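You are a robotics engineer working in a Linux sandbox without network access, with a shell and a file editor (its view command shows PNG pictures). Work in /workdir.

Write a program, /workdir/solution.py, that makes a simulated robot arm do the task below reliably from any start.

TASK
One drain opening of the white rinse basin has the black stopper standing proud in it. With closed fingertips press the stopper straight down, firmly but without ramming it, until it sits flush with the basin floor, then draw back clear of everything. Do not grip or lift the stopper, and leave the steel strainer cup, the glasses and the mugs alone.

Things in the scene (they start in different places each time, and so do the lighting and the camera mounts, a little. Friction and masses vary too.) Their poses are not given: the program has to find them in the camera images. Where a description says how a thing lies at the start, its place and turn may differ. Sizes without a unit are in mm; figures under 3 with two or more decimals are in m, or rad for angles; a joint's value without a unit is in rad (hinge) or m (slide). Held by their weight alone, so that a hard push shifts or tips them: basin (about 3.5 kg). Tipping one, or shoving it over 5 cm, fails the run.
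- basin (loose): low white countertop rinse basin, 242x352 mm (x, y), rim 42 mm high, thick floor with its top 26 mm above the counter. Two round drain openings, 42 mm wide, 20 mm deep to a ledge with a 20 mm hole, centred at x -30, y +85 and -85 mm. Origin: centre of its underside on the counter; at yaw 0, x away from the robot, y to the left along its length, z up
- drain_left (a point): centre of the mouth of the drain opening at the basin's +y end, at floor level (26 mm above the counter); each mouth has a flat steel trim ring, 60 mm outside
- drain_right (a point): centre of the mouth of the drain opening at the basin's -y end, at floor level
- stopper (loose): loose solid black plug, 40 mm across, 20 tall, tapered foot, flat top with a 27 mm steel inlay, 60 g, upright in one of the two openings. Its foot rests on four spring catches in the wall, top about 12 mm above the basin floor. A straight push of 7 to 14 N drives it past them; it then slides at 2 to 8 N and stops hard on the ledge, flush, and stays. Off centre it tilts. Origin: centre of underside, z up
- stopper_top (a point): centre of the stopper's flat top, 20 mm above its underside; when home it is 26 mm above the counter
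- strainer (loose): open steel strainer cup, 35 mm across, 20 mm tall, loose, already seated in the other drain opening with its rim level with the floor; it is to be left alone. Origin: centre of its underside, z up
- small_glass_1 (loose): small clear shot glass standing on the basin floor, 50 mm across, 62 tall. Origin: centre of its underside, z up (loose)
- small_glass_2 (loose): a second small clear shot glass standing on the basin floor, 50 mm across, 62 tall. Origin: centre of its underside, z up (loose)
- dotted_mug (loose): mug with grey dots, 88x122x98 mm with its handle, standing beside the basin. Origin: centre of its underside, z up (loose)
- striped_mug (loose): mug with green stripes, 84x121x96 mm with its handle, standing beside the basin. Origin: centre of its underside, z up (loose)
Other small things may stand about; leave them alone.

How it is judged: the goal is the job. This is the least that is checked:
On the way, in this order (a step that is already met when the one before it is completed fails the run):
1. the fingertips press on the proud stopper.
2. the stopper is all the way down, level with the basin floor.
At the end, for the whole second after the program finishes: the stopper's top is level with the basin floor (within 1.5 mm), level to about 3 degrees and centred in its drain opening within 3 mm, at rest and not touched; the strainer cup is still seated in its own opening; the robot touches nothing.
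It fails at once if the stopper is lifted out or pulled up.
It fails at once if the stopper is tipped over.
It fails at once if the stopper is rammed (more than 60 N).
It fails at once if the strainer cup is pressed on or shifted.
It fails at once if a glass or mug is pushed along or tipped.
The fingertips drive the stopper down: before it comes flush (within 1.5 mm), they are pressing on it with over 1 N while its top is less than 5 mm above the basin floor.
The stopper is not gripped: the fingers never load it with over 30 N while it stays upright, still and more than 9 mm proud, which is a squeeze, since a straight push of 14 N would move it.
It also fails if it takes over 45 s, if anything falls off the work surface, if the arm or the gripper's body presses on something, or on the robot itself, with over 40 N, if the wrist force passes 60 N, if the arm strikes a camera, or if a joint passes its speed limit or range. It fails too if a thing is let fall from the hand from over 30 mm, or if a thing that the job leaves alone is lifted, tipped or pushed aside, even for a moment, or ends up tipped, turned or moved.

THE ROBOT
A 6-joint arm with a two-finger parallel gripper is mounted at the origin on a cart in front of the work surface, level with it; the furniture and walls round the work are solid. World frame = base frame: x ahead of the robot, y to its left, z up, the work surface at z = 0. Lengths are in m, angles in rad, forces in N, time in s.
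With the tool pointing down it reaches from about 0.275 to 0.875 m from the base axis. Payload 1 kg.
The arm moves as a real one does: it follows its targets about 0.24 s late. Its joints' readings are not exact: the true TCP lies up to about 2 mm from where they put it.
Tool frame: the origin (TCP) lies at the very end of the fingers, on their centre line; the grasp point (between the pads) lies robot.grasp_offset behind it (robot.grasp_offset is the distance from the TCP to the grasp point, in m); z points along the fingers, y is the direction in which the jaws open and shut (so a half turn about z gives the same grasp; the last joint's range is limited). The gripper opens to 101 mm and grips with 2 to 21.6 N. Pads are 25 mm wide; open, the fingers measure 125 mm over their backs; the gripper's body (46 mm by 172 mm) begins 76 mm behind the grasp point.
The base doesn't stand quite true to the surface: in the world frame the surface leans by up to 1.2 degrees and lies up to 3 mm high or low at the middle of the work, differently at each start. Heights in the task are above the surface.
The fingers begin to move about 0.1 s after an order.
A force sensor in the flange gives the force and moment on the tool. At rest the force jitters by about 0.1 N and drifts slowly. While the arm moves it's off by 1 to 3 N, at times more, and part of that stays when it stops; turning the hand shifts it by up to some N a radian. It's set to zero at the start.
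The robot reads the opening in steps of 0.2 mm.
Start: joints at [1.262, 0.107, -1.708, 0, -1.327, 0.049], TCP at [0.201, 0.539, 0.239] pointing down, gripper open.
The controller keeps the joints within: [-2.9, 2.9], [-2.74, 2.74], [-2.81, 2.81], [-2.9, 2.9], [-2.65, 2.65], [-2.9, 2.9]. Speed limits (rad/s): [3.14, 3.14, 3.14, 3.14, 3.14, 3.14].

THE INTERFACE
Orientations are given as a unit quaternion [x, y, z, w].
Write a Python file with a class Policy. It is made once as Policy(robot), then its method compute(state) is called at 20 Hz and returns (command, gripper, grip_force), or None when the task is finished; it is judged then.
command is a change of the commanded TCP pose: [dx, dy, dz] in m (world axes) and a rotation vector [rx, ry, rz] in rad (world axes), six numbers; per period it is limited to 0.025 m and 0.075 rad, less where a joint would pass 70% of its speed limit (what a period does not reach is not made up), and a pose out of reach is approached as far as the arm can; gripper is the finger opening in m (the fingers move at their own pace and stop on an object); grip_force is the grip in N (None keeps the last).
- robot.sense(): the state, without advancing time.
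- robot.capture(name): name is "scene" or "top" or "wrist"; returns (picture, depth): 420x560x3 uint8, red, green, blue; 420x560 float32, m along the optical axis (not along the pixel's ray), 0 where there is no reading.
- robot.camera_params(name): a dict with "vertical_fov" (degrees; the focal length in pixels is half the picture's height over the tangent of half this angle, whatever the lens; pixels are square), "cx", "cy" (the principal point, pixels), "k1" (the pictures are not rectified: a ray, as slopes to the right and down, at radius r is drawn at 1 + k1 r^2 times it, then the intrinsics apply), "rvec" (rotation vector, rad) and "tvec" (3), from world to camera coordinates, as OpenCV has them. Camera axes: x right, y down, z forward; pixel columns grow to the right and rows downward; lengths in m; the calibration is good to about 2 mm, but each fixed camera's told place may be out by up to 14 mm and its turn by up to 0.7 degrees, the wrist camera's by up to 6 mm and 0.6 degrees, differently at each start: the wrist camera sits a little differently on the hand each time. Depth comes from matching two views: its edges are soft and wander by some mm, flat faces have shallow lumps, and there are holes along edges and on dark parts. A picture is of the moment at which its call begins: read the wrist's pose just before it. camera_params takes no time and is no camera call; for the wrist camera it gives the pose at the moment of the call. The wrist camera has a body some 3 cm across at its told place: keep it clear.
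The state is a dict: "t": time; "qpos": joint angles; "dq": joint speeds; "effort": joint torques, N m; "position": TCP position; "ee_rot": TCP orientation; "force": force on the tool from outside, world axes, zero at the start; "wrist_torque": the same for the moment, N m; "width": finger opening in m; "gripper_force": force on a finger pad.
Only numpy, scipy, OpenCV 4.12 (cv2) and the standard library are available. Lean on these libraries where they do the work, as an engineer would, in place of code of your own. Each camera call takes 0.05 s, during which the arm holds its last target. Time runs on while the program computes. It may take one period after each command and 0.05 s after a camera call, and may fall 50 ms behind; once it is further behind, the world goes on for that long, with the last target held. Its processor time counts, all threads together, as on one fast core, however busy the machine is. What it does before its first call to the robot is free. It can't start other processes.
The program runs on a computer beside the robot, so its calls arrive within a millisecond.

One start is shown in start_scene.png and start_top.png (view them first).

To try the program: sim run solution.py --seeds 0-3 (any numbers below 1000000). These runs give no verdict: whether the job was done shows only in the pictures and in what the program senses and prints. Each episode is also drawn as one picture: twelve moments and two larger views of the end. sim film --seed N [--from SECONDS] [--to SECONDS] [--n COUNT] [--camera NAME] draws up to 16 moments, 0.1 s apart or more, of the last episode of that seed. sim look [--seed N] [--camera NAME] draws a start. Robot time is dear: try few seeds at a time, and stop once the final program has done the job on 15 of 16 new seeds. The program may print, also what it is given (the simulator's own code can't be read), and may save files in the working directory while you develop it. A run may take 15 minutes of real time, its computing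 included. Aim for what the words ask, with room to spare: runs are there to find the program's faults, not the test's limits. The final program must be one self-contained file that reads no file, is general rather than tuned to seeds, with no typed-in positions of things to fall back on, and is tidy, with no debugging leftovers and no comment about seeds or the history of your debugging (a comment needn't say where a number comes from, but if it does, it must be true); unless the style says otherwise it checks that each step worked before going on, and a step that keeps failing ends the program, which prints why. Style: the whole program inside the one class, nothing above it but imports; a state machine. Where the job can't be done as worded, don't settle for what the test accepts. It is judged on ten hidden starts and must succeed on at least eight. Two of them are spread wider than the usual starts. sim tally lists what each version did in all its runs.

View /workdir/start_scene.png

View /workdir/start_top.png

```bash
cd /workdir; ls -la; sim --help; sim run --help; sim look --help; sim film --help; nproc; python3 -c "import cv2,scipy,numpy;print(cv2.__version__)"
```

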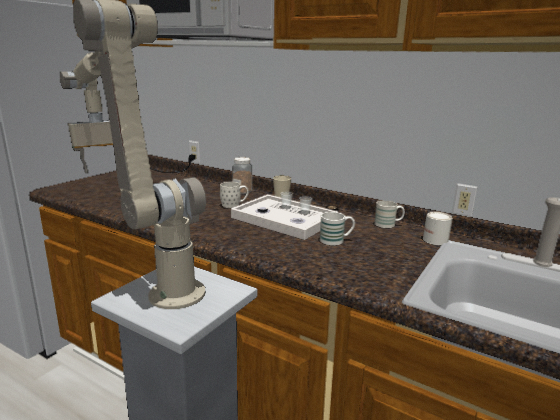

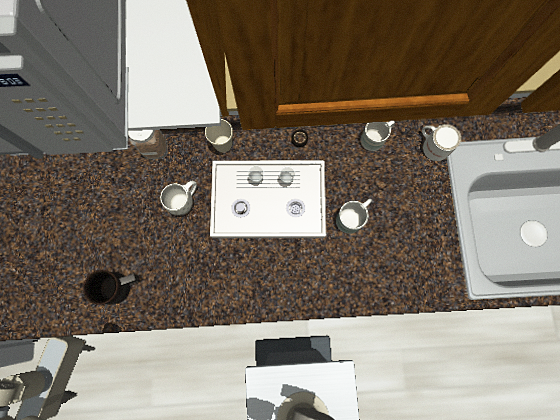

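```text
total 824
drwxr-xr-x  3 agent agent   4096 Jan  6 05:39 .
drwxr-xr-x 23 root  root    4096 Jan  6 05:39 ..
drwxr-xr-x  2 agent agent   4096 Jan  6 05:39 pics
-rw-r--r--  1 agent agent 376503 Jan  1  1970 start_scene.png
-rw-r--r--  1 agent agent 451003 Jan  1  1970 start_top.png
usage: sim [-h] {run,look,film,tally} ...

positional arguments:
  {run,look,film,tally}

options:
  -h, --help            show this help message and exit
usage: sim run [-h] [--seeds SEEDS] [--film] program

positional arguments:
  program

options:
  -h, --help     show this help message and exit
  --seeds SEEDS
  --film
usage: sim look [-h] [--seed SEED] [--camera CAMERA]

options:
  -h, --help       show this help message and exit
  --seed SEED
  --camera CAMERA
usage: sim film [-h] [--seed SEED] [--from START] [--to STOP] [--n N]
                [--camera CAMERA]

options:
  -h, --help       show this help message and exit
  --seed SEED
  --from START
  --to STOP
  --n N
  --camera CAMERA
4
4.12.0
```

```bash
cd /workdir; for s in 1 2 3 4 5 6; do sim look --seed $s --camera top; done; sim look --seed 1 --camera wrist; sim look --seed 1; ls pics; sim tally
```

```text
picture: /workdir/pics/look_1.png
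picture: /workdir/pics/look_2.png
picture: /workdir/pics/look_3.png
picture: /workdir/pics/look_4.png
picture: /workdir/pics/look_5.png
picture: /workdir/pics/look_6.png
picture: /workdir/pics/look_7.png
picture: /workdir/pics/look_8.png
look_1.png
look_2.png
look_3.png
look_4.png
look_5.png
look_6.png
look_7.png
look_8.png
no runs yet
```

```bash
cd /workdir; python3 -c "
import cv2,numpy as np
I=[cv2.imread(f'pics/look_{i}.png') for i in range(1,9)]
print([i.shape for i in I])
I=[cv2.resize(i,(560,420)) for i in I]+[np.zeros((420,560,3),np.uint8)]
cv2.imwrite('m.png',np.vstack([np.hstack(I[i:i+3]) for i in (0,3,6)]))"
```

View /workdir/m.png

```text
[(420, 560, 3), (420, 560, 3), (420, 560, 3), (420, 560, 3), (420, 560, 3), (420, 560, 3), (420, 560, 3), (420, 560, 3)]
```

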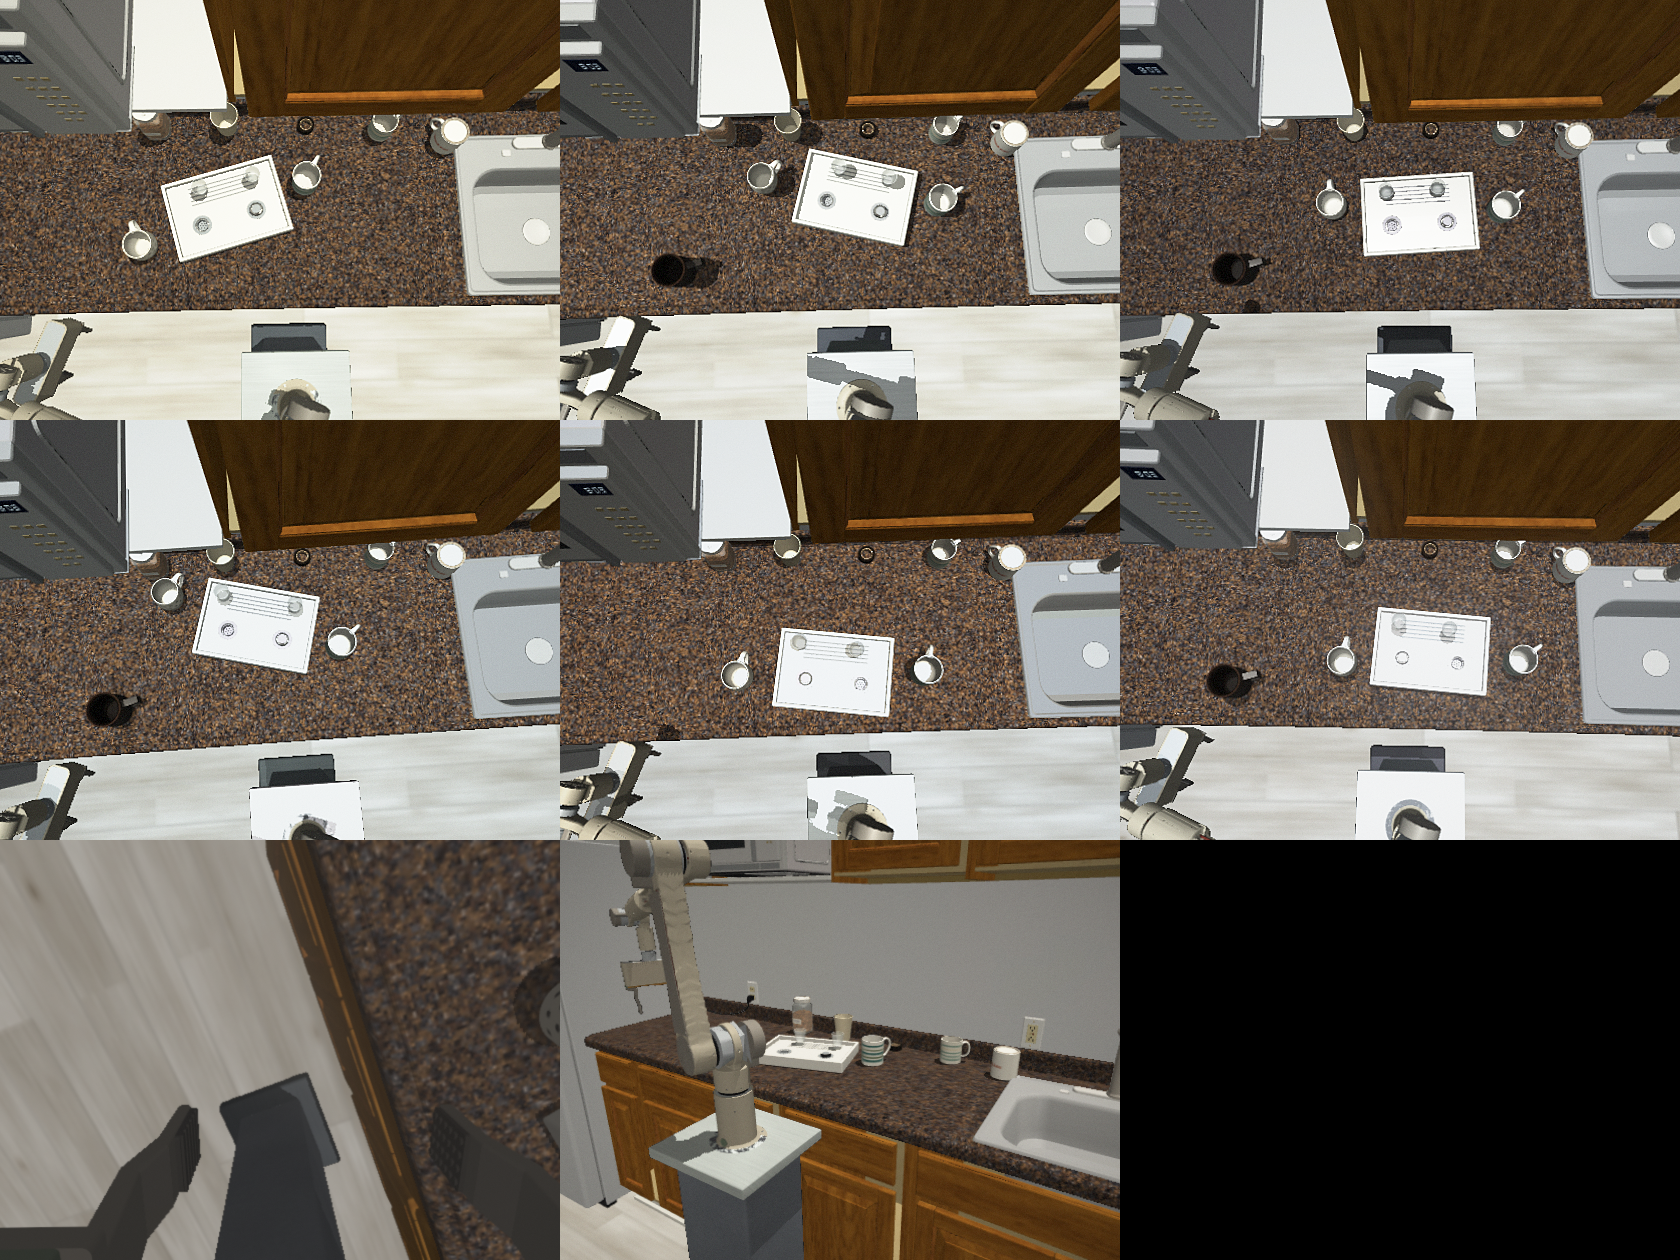

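```bash
cd /workdir; mkdir -p data; cat > probe.py <<'E'
import numpy as np, pickle, time
class Policy:
    def __init__(s, robot): s.r=robot
    def compute(s, st):
        d={'st':st,'go':s.r.grasp_offset}
        for n in ('top','scene','wrist'):
            d[n]=(s.r.camera_params(n),)+tuple(s.r.capture(n))
            print(n,d[n][0])
        print(st, s.r.grasp_offset)
        pickle.dump(d,open('/workdir/data/p_%d.pkl'%int(time.time()*1000),'wb'))
        return None
E
sim run probe.py --seeds 0-2; ls data
```

```text
seed 0: ran (1.45 s)
  peaks (forces smoothed over 0.04 s; joint_speed as a share of its limit): {'wrist_N': 0.35, 'joint_speed': 0.0}
  printed:
    top {'vertical_fov': 51.28010566156853, 'cx': 280.78543872876264, 'cy': 211.73776589617734, 'k1': 0.0354336431534947, 'rvec': array([ 2.10175181, -2.12599835,  0.19788855]), 'tvec': array([0.06338418, 0.58947173, 1.25874318])}
    scene {'vertical_fov': 51.76309105748393, 'cx': 280.78317617994264, 'cy': 210.34241311547657, 'k1': 0.04714626986760059, 'rvec': array([ 1.69117696, -0.98906216,  0.6429206 ]), 'tvec': array([-0.27240873,  0.22979761,  1.15437222])}
    wrist {'vertical_fov': 59.50556969926084, 'cx': 277.89447115604935, 'cy': 216.09686284110487, 'k1': 0.02331273407072718, 'rvec': array([-2.80776658,  0.50847129,  0.07862579]), 'tvec': array([0.02135502, 0.5078548 , 0.54638357])}
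    {'t': 0.0, 'qpos': array([ 1.26195035,  0.10648919, -1.72184876,  0.00259757, -1.32717588,
            0.0489936 ]), 'dq': array([ 0.00141693,  0.0032303 , -0.00474769,  0.00166414, -0.00176471,
            0.00033493]), 'effort': array([-7.64199408e-02, -1.71584876e+01,  1.35688505e+01, -6.32472039e-01,
           -9.76463401e-02,  1.21030970e-02]), 'position': array([0.19878267, 0.532864  , 0.23106086]), 'ee_rot': array([ 0.82182332,  0.56969851, -0.00628496,  0.00324521]), 'force': array([0., 0., 0.]), 'wrist_torque': array([-6.30846742e-05, -8.87621520e-04,  5.36931488e-04]), 'gripper_force': 0.0, 'width': 0.10077599999999999} 0.0115
seed 1: ran (1.45 s)
  peaks (forces smoothed over 0.04 s; joint_speed as a share of its limit): {'wrist_N': 0.36, 'joint_speed': 0.0}
  printed:
    top {'vertical_fov': 51.28010566156853, 'cx': 280.78543872876264, 'cy': 211.73776589617734, 'k1': 0.0354336431534947, 'rvec': array([ 2.12031548, -2.16054376,  0.16887798]), 'tvec': array([0.06120728, 0.54823764, 1.27037771])}
    scene {'vertical_fov': 51.76309105748393, 'cx': 280.78317617994264, 'cy': 210.34241311547657, 'k1': 0.04714626986760059, 'rvec': array([ 1.72630915, -0.96769342,  0.65773932]), 'tvec': array([-0.26944014,  0.23620849,  1.12890874])}
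    wrist {'vertical_fov': 59.50556969926084, 'cx': 277.89447115604935, 'cy': 216.09686284110487, 'k1': 0.02331273407072718, 'rvec': array([-2.80755532,  0.50819058,  0.07891783]), 'tvec': array([0.02148077, 0.50766734, 0.54643059])}
    {'t': 0.0, 'qpos': array([ 1.26208638,  0.1064955 , -1.72194457,  0.00273945, -1.32734047,
            0.04900821]), 'dq': array([ 0.00029467,  0.00339519, -0.00528978,  0.00211674,  0.00016036,
           -0.0002171 ]), 'effort': array([ -0.37189753, -16.89168961,  13.67095325,  -0.66541859,
            -0.03357972,   0.02767708]), 'position': array([0.19864204, 0.53281443, 0.23100222]), 'ee_rot': array([ 0.82179789,  0.5697334 , -0.00643232,  0.00327248]), 'force': array([0., 0., 0.]), 'wrist_torque': array([0.01028804, 0.0068583 , 0.00387665]), 'gripper_force': 0.0, 'width': 0.10077599999999999} 0.0115
seed 2: ran (1.45 s)
  peaks (forces smoothed over 0.04 s; joint_speed as a share of its limit): {'wrist_N': 0.33, 'joint_speed': 0.0}
  printed:
    top {'vertical_fov': 51.28010566156853, 'cx': 280.78543872876264, 'cy': 211.73776589617734, 'k1': 0.0354336431534947, 'rvec': array([ 2.07253031, -2.14118204,  0.1876896 ]), 'tvec': array([0.0653727 , 0.57479064, 1.28317239])}
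    scene {'vertical_fov': 51.76309105748393, 'cx': 280.78317617994264, 'cy': 210.34241311547657, 'k1': 0.04714626986760059, 'rvec': array([ 1.7090246 , -0.95691551,  0.66722216]), 'tvec': array([-0.27017677,  0.21361944,  1.1558513 ])}
    wrist {'vertical_fov': 59.50556969926084, 'cx': 277.89447115604935, 'cy': 216.09686284110487, 'k1': 0.02331273407072718, 'rvec': array([-2.80781329,  0.50854617,  0.07856144]), 'tvec': array([0.0213313 , 0.50789752, 0.54637281])}
    {'t': 0.0, 'qpos': array([ 1.26192745,  0.10649384, -1.72183159,  0.00256656, -1.32714295,
            0.04901065]), 'dq': array([ 0.00102847,  0.00294213, -0.0037481 ,  0.00239267, -0.00064133,
           -0.001091  ]), 'effort': array([-2.83139892e-03, -1.72938440e+01,  1.35468528e+01, -6.22920848e-01,
           -1.01933962e-01, -2.17614730e-02]), 'position': array([0.19880893, 0.53287353, 0.23106829]), 'ee_rot': array([ 0.82183266,  0.56968535, -0.00625779,  0.00324325]), 'force': array([0., 0., 0.]), 'wrist_torque': array([-0.00015793,  0.00149463,  0.00112709]), 'gripper_force': 0.0, 'width': 0.10077599999999999} 0.0115
3 run
p_1799214066526.pkl
p_1799214066549.pkl
p_1799214068187.pkl
```

```bash
cd /workdir; cat > util.py <<'E'
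import numpy as np, cv2, pickle, glob
from scipy.spatial.transform import Rotation as Rot
def cloud(p,d):
    h,w=d.shape; f=h/2/np.tan(np.radians(p['vertical_fov'])/2)
    u,v=np.meshgrid(np.arange(w),np.arange(h)); x=(u-p['cx'])/f;y=(v-p['cy'])/f
    a,b=x.copy(),y.copy()
    for _ in range(5):
        k=1+p['k1']*(a*a+b*b); a,b=x/k,y/k
    R=Rot.from_rotvec(p['rvec']).as_matrix()
    return (np.dstack([a*d,b*d,d])-p['tvec'])@R
def cm(z,a,b): return cv2.applyColorMap(np.clip((z-a)/(b-a)*255,0,255).astype(np.uint8),cv2.COLORMAP_TURBO)
E
python3 -c "
from util import *
rows=[]
for f in sorted(glob.glob('data/p_*')):
    d=pickle.load(open(f,'rb'))
    for n in ('top','scene','wrist'):
        p=d[n][0];R=Rot.from_rotvec(p['rvec']).as_matrix();c=-R.T@p['tvec'];print(n,c)
    E=Rot.from_quat(d['st']['ee_rot']).as_matrix();print(E.T@(c-d['st']['position']));print(E.T@R.T);print(E)
    p,im,D=d['top'];P=cloud(p,D)
    z=cm(P[...,2],-.02,.12);z[D==0]=0
    rows.append(np.hstack([cv2.resize(a[110:300,130:400],None,fx=3,fy=3,interpolation=0) for a in (im[...,::-1],z)]))
    for n in('top','scene'):
        p,im,D=d[n];P=cloud(p,D)[D>0]
        for y0 in np.arange(-.5,.7,.2):
            Q=P[(P[:,1]>y0)&(P[:,1]<y0+.2)&(P[:,2]>.3)&(P[:,0]>.35)&(P[:,0]<.8)]
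            if len(Q) and len(rows)==1:print(n,round(y0,1),np.percentile(Q[:,0],[1,10,50]).round(3),np.percentile(Q[:,2],[1,10,50]).round(3))
cv2.imwrite('m.png',np.vstack(rows))
"
```

View /workdir/m.png

```text
top [0.31108305 0.02238835 1.37255795]
scene [-0.72113218 -0.77821051  0.57356584]
wrist [0.20696073 0.60992202 0.37696225]
[ 0.07296316 -0.01966505 -0.14689327]
[[-1.94560993e-04 -9.61546116e-01 -2.74643457e-01]
 [ 9.99999658e-01  3.37105730e-05 -8.26435844e-04]
 [ 8.03914564e-04 -2.74643524e-01  9.61545781e-01]]
[[ 0.35083889  0.93641264 -0.00659046]
 [ 0.93633146 -0.35089618 -0.01246076]
 [-0.01398098 -0.00179913 -0.99990064]]
top -0.5 [0.606 0.608 0.609] [0.592 0.665 0.737]
top -0.3 [0.607 0.608 0.61 ] [0.684 0.729 0.863]
top -0.1 [0.608 0.609 0.61 ] [0.674 0.732 0.877]
top 0.1 [0.57  0.579 0.653] [0.664 0.667 0.783]
top 0.3 [0.567 0.57  0.572] [0.613 0.741 0.835]
top 0.5 [0.601 0.604 0.695] [0.322 0.369 0.423]
scene -0.5 [0.589 0.593 0.6  ] [0.632 0.646 0.683]
scene -0.3 [0.589 0.592 0.598] [0.651 0.657 0.697]
scene -0.1 [0.589 0.592 0.597] [0.655 0.66  0.705]
scene 0.1 [0.555 0.574 0.652] [0.644 0.653 0.719]
scene 0.3 [0.55  0.555 0.567] [0.65  0.675 0.721]
scene 0.5 [0.492 0.558 0.569] [0.657 0.662 0.712]
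top [0.34479058 0.05426154 1.34027814]
scene [-0.68236339 -0.75491439  0.60606258]
wrist [0.20676369 0.60991428 0.37686508]
[ 0.07295641 -0.01972457 -0.14688304]
[[-1.30689731e-04 -9.61538522e-01 -2.74670080e-01]
 [ 9.99999610e-01  1.14287193e-04 -8.75891609e-04]
 [ 8.73594796e-04 -2.74670088e-01  9.61538132e-01]]
[[ 0.35072496  0.93645351 -0.00684325]
 [ 0.93636931 -0.35078629 -0.01270805]
 [-0.01430102 -0.00195078 -0.99989583]]
top [0.33321528 0.04543863 1.35012287]
scene [-0.71164826 -0.78282765  0.58337491]
wrist [0.20692395 0.60992064 0.37694405]
[ 0.07296099 -0.01967942 -0.14688542]
[[-1.86674460e-04 -9.61541193e-01 -2.74660697e-01]
 [ 9.99999649e-01  4.48179786e-05 -8.36554809e-04]
 [ 8.16691647e-04 -2.74660757e-01  9.61540848e-01]]
[[ 0.35080821  0.93642384 -0.00663267]
 [ 0.93634226 -0.35086615 -0.01249503]
 [-0.01402783 -0.00182709 -0.99989994]]
```

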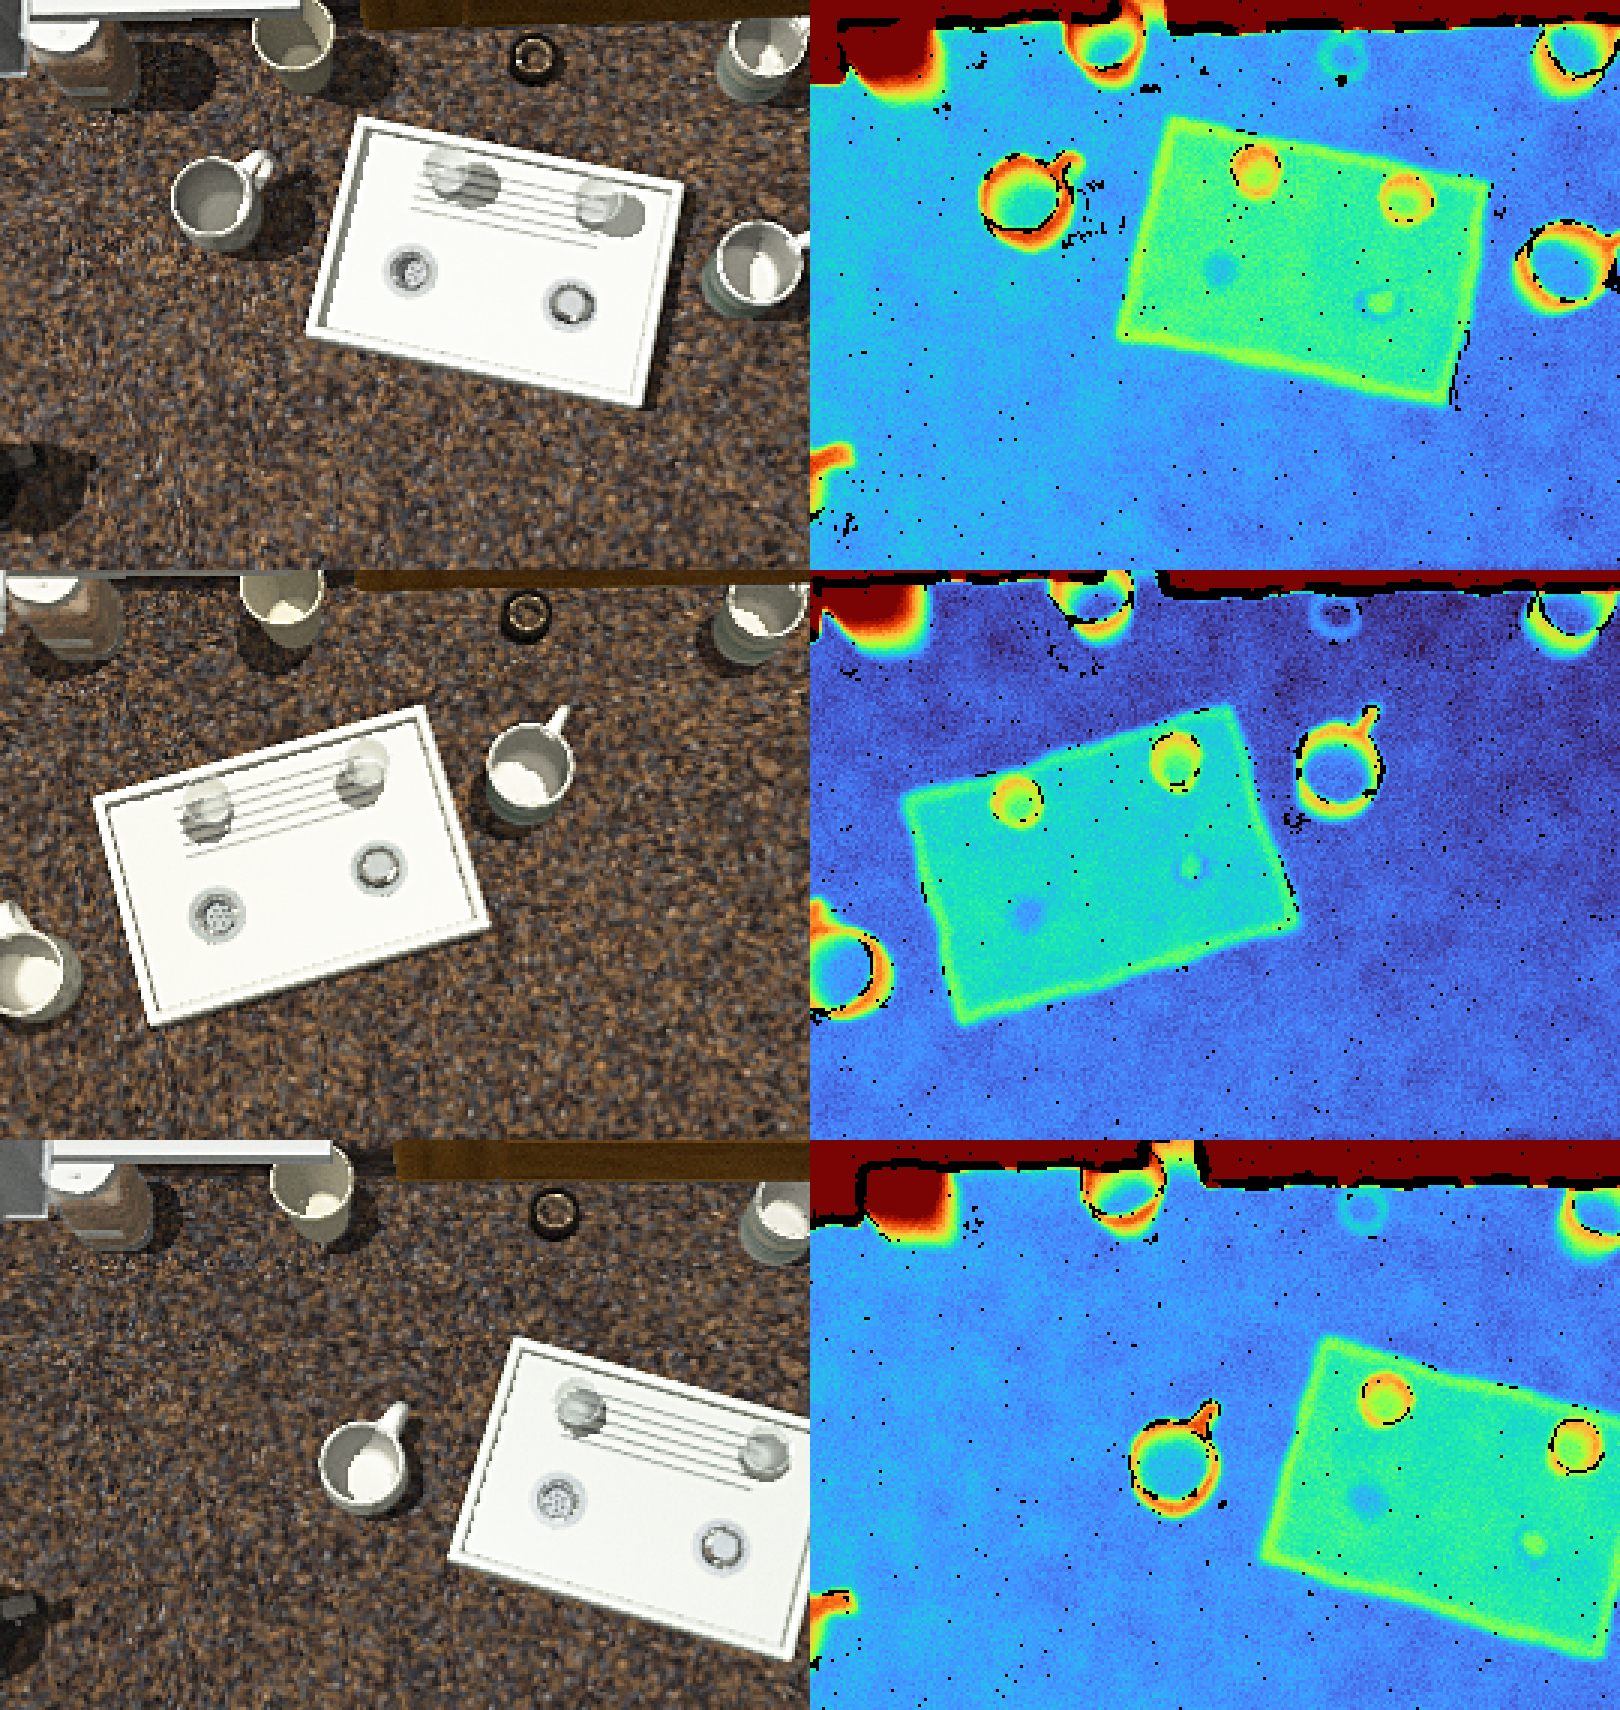

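```bash
cd /workdir; python3 -c "
from util import *
rows=[]
for f in sorted(glob.glob('data/p_*')):
    d=pickle.load(open(f,'rb'))
    p,im,D=d['top'];P=cloud(p,D)
    z=cm(P[...,2],0,.3);z[D==0]=0
    p2,im2,D2=d['scene'];P2=cloud(p2,D2);z2=cm(P2[...,2],0,.9);z2[D2==0]=0
    p3,im3,D3=d['wrist'];z3=cm(D3,0.05,.45);z3[D3==0]=0
    rows.append(np.hstack([z,z2,z3]))
    Q=P[D>0];Q=Q[(Q[:,0]>.28)&(Q[:,0]<.5)&(Q[:,1]>.3)&(Q[:,1]<.65)];print(Q[np.argsort(Q[:,2])[-5:]])
    Q=P2[D2>0];Q=Q[(Q[:,0]>-.1)&(Q[:,0]<.35)&(Q[:,1]>-.1)&(Q[:,1]<.7)&(Q[:,2]>.3)]
    r=np.hypot(Q[:,0],Q[:,1]);print([(round(a,2),Q[(r>a)&(r<a+.05),2].max().round(2)) for a in np.arange(0.05,.65,.05) if ((r>a)&(r<a+.05)).any()])
cv2.imwrite('m.png',np.vstack(rows))
"
```

View /workdir/m.png

```text
[[0.28054088 0.4915725  0.41077054]
 [0.28485139 0.49609389 0.41085534]
 [0.28358122 0.51696737 0.41138819]
 [0.28167271 0.52096237 0.41157421]
 [0.28759941 0.51251858 0.41239012]]
[(np.float64(0.05), np.float64(0.7)), (np.float64(0.1), np.float64(0.69)), (np.float64(0.15), np.float64(0.69)), (np.float64(0.2), np.float64(0.66)), (np.float64(0.25), np.float64(0.62)), (np.float64(0.3), np.float64(0.67)), (np.float64(0.35), np.float64(0.65)), (np.float64(0.4), np.float64(0.61)), (np.float64(0.45), np.float64(0.72)), (np.float64(0.5), np.float64(0.66)), (np.float64(0.55), np.float64(0.66)), (np.float64(0.6), np.float64(0.56))]
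[[0.49699437 0.48326355 0.09078796]
 [0.49978578 0.4804381  0.09105128]
 [0.49405326 0.48297981 0.09131551]
 [0.43023591 0.43001289 0.09132055]
 [0.49623873 0.47846732 0.09653183]]
[(np.float64(0.05), np.float64(0.71)), (np.float64(0.1), np.float64(0.7)), (np.float64(0.15), np.float64(0.71)), (np.float64(0.2), np.float64(0.62)), (np.float64(0.25), np.float64(0.68)), (np.float64(0.3), np.float64(0.67)), (np.float64(0.35), np.float64(0.61)), (np.float64(0.4), np.float64(0.62)), (np.float64(0.45), np.float64(0.66)), (np.float64(0.5), np.float64(0.56)), (np.float64(0.55), np.float64(0.56)), (np.float64(0.6), np.float64(0.55))]
[[0.2804593  0.51696165 0.40632788]
 [0.28635511 0.50910326 0.40675922]
 [0.29057767 0.51968586 0.40694259]
 [0.29048849 0.5132486  0.40747439]
 [0.28015804 0.49574513 0.40770305]]
[(np.float64(0.05), np.float64(0.71)), (np.float64(0.1), np.float64(0.71)), (np.float64(0.15), np.float64(0.71)), (np.float64(0.2), np.float64(0.65)), (np.float64(0.25), np.float64(0.66)), (np.float64(0.3), np.float64(0.67)), (np.float64(0.35), np.float64(0.73)), (np.float64(0.4), np.float64(0.64)), (np.float64(0.45), np.float64(0.67)), (np.float64(0.5), np.float64(0.64)), (np.float64(0.55), np.float64(0.65)), (np.float64(0.6), np.float64(0.65))]
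```

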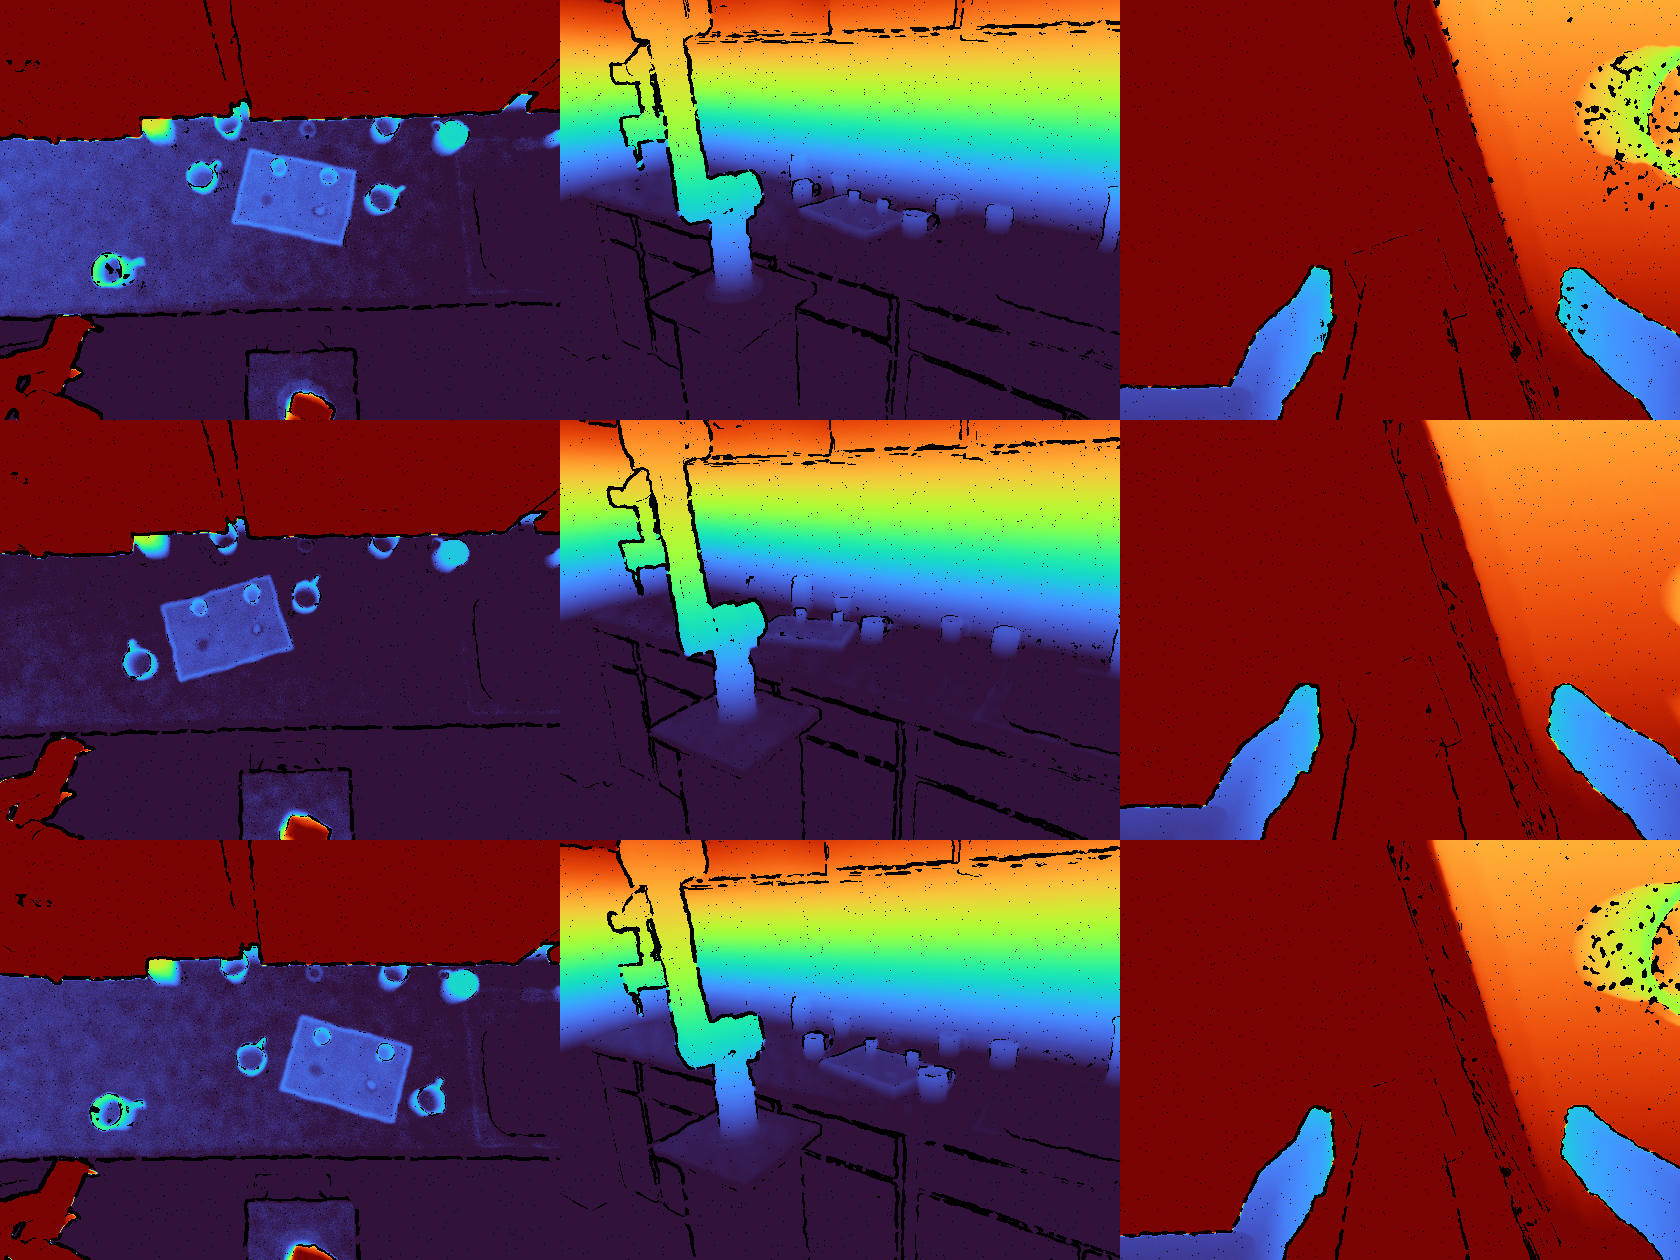

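```bash
cd /workdir; cat > probe2.py <<'E'
import numpy as np, pickle, time, cv2
from scipy.spatial.transform import Rotation as Rot
def cloud(p,d):
    h,w=d.shape; f=h/2/np.tan(np.radians(p['vertical_fov'])/2)
    u,v=np.meshgrid(np.arange(w),np.arange(h)); x=(u-p['cx'])/f;y=(v-p['cy'])/f
    k=1+p['k1']*(x*x+y*y);k=1+p['k1']*(x*x+y*y)/k/k; a,b=x/k,y/k
    R=Rot.from_rotvec(p['rvec']).as_matrix()
    return (np.dstack([a*d,b*d,d])-p['tvec'])@R
def find(p,D):
    P=cloud(p,D);ok=(D>0)&(P[...,0]>.3)&(P[...,0]<.85)&(abs(P[...,1])<.5)
    Q=P[ok&(abs(P[...,2])<.05)][::7];A=np.c_[Q[:,:2],np.ones(len(Q))];k=np.ones(len(Q),bool)
    for t in(.015,.01,.007,.005,.005):
        c=np.linalg.lstsq(A[k],Q[k,2],rcond=None)[0];k=abs(A@c-Q[:,2])<t
    H=P[...,2]-P[...,:2]@c[:2]-c[2]
    m=(ok&(H>.013)&(H<.12)).astype(np.uint8)
    m=cv2.morphologyEx(m,cv2.MORPH_CLOSE,np.ones((3,3),np.uint8))
    cs,_=cv2.findContours(m,cv2.RETR_EXTERNAL,cv2.CHAIN_APPROX_NONE);cv2.drawContours(m,cs,-1,1,-1)
    m=cv2.morphologyEx(m,cv2.MORPH_OPEN,cv2.getStructuringElement(cv2.MORPH_ELLIPSE,(45,45)))
    (cx,cy),(w,h),a=cv2.minAreaRect(P[(m>0)&ok][:,:2].astype(np.float32))
    yaw=np.radians(a if w<h else a+90);yaw=(yaw+np.pi/2)%np.pi-np.pi/2
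    R=Rot.from_euler('z',yaw).as_matrix()[:2,:2]
    ds=[np.array([cx,cy])+R@[-.03,y] for y in(.085,-.085)]
    hs=[H[ok&(np.linalg.norm(P[...,:2]-d,axis=2)<.012)].mean() for d in ds]
    print(c,cx,cy,w,h,np.degrees(yaw),hs)
    return ds[int(np.argmax(hs))],yaw
class Policy:
    def __init__(s, robot): s.r=robot; s.g=s.run(); s.log=[]; s.caps=[]
    def compute(s, st):
        s.st=st; c=next(s.g,None)
        if c is not None: s.log.append((st,s.p.copy(),s.R.as_quat()))
        return c
    def move(s,p,R,T,wait=.6):
        p0,R0=s.p.copy(),s.R;rv=(R*R0.inv()).as_rotvec();n=int(T*20)
        for i in range(1,n+1+int(wait*20)):
            u=min(i/n,1);u=u*u*(3-2*u);q=p0+(p-p0)*u;Q=Rot.from_rotvec(rv*u)*R0
            c=np.r_[q-s.p,(Q*s.R.inv()).as_rotvec()];s.p,s.R=q,Q
            yield c,s.w,10.
    def cap(s):
        st=s.r.sense();s.caps.append((st,s.r.camera_params('wrist'))+tuple(s.r.capture('wrist')))
        print(st['t'],(st['position']-s.p).round(4),(Rot.from_quat(st['ee_rot'])*s.R.inv()).as_rotvec().round(4),st['force'].round(2),st['width'],st['qpos'].round(2))
    def run(s):
        s.p=s.st['position'].copy();s.R=Rot.from_quat(s.st['ee_rot']);s.w=0.
        top=(s.r.camera_params('top'),)+tuple(s.r.capture('top'))
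        d,yaw=find(top[0],top[2])
        R=Rot.from_euler('z',yaw)*Rot.from_euler('x',np.pi)
        yield from s.move(np.r_[min(d[0],.5),d[1],.22],R,2.5,0)
        for z in(.14,.09,.06):
            yield from s.move(np.r_[d,z],R,.8);s.cap()
        pickle.dump((top,s.caps,s.log),open('/workdir/data/h_%d.pkl'%int(time.time()*1000),'wb'))
E
python3 -c "
from probe2 import *;import glob
for f in sorted(glob.glob('data/p_*')):
    d=pickle.load(open(f,'rb'));t=time.time();print(find(d['top'][0],d['top'][2]),time.time()-t)
"
```

```text
[0.00859996 0.01756197 0.00180992] 0.6344218254089355 -0.0006360709667205811 0.36499571800231934 0.2556959092617035 -14.9005661010742 [np.float64(0.2764573132146792), np.float64(0.03480682354046237)]
(array([0.62728772, 0.08921995]), np.float64(-0.26006393887479895)) 0.10510730743408203
[-0.02003064  0.00746553  0.00669348] 0.571892499923706 0.221298947930336 0.25577202439308167 0.3610495626926422 15.418430328369137 [np.float64(0.011952143301013714), np.float64(0.029620364855702432)]
(array([0.56557083, 0.13138212]), np.float64(0.2691023747193919)) 0.08484935760498047
[-0.00231811  0.01223915  0.00585043] 0.5452036261558533 -0.14130258560180664 0.36608847975730896 0.25868967175483704 -16.619117736816385 [np.float64(0.011692553003434792), np.float64(0.035788815975776544)]
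(array([ 0.49214612, -0.21417165]), np.float64(-0.29005832328403436)) 0.07923173904418945
```

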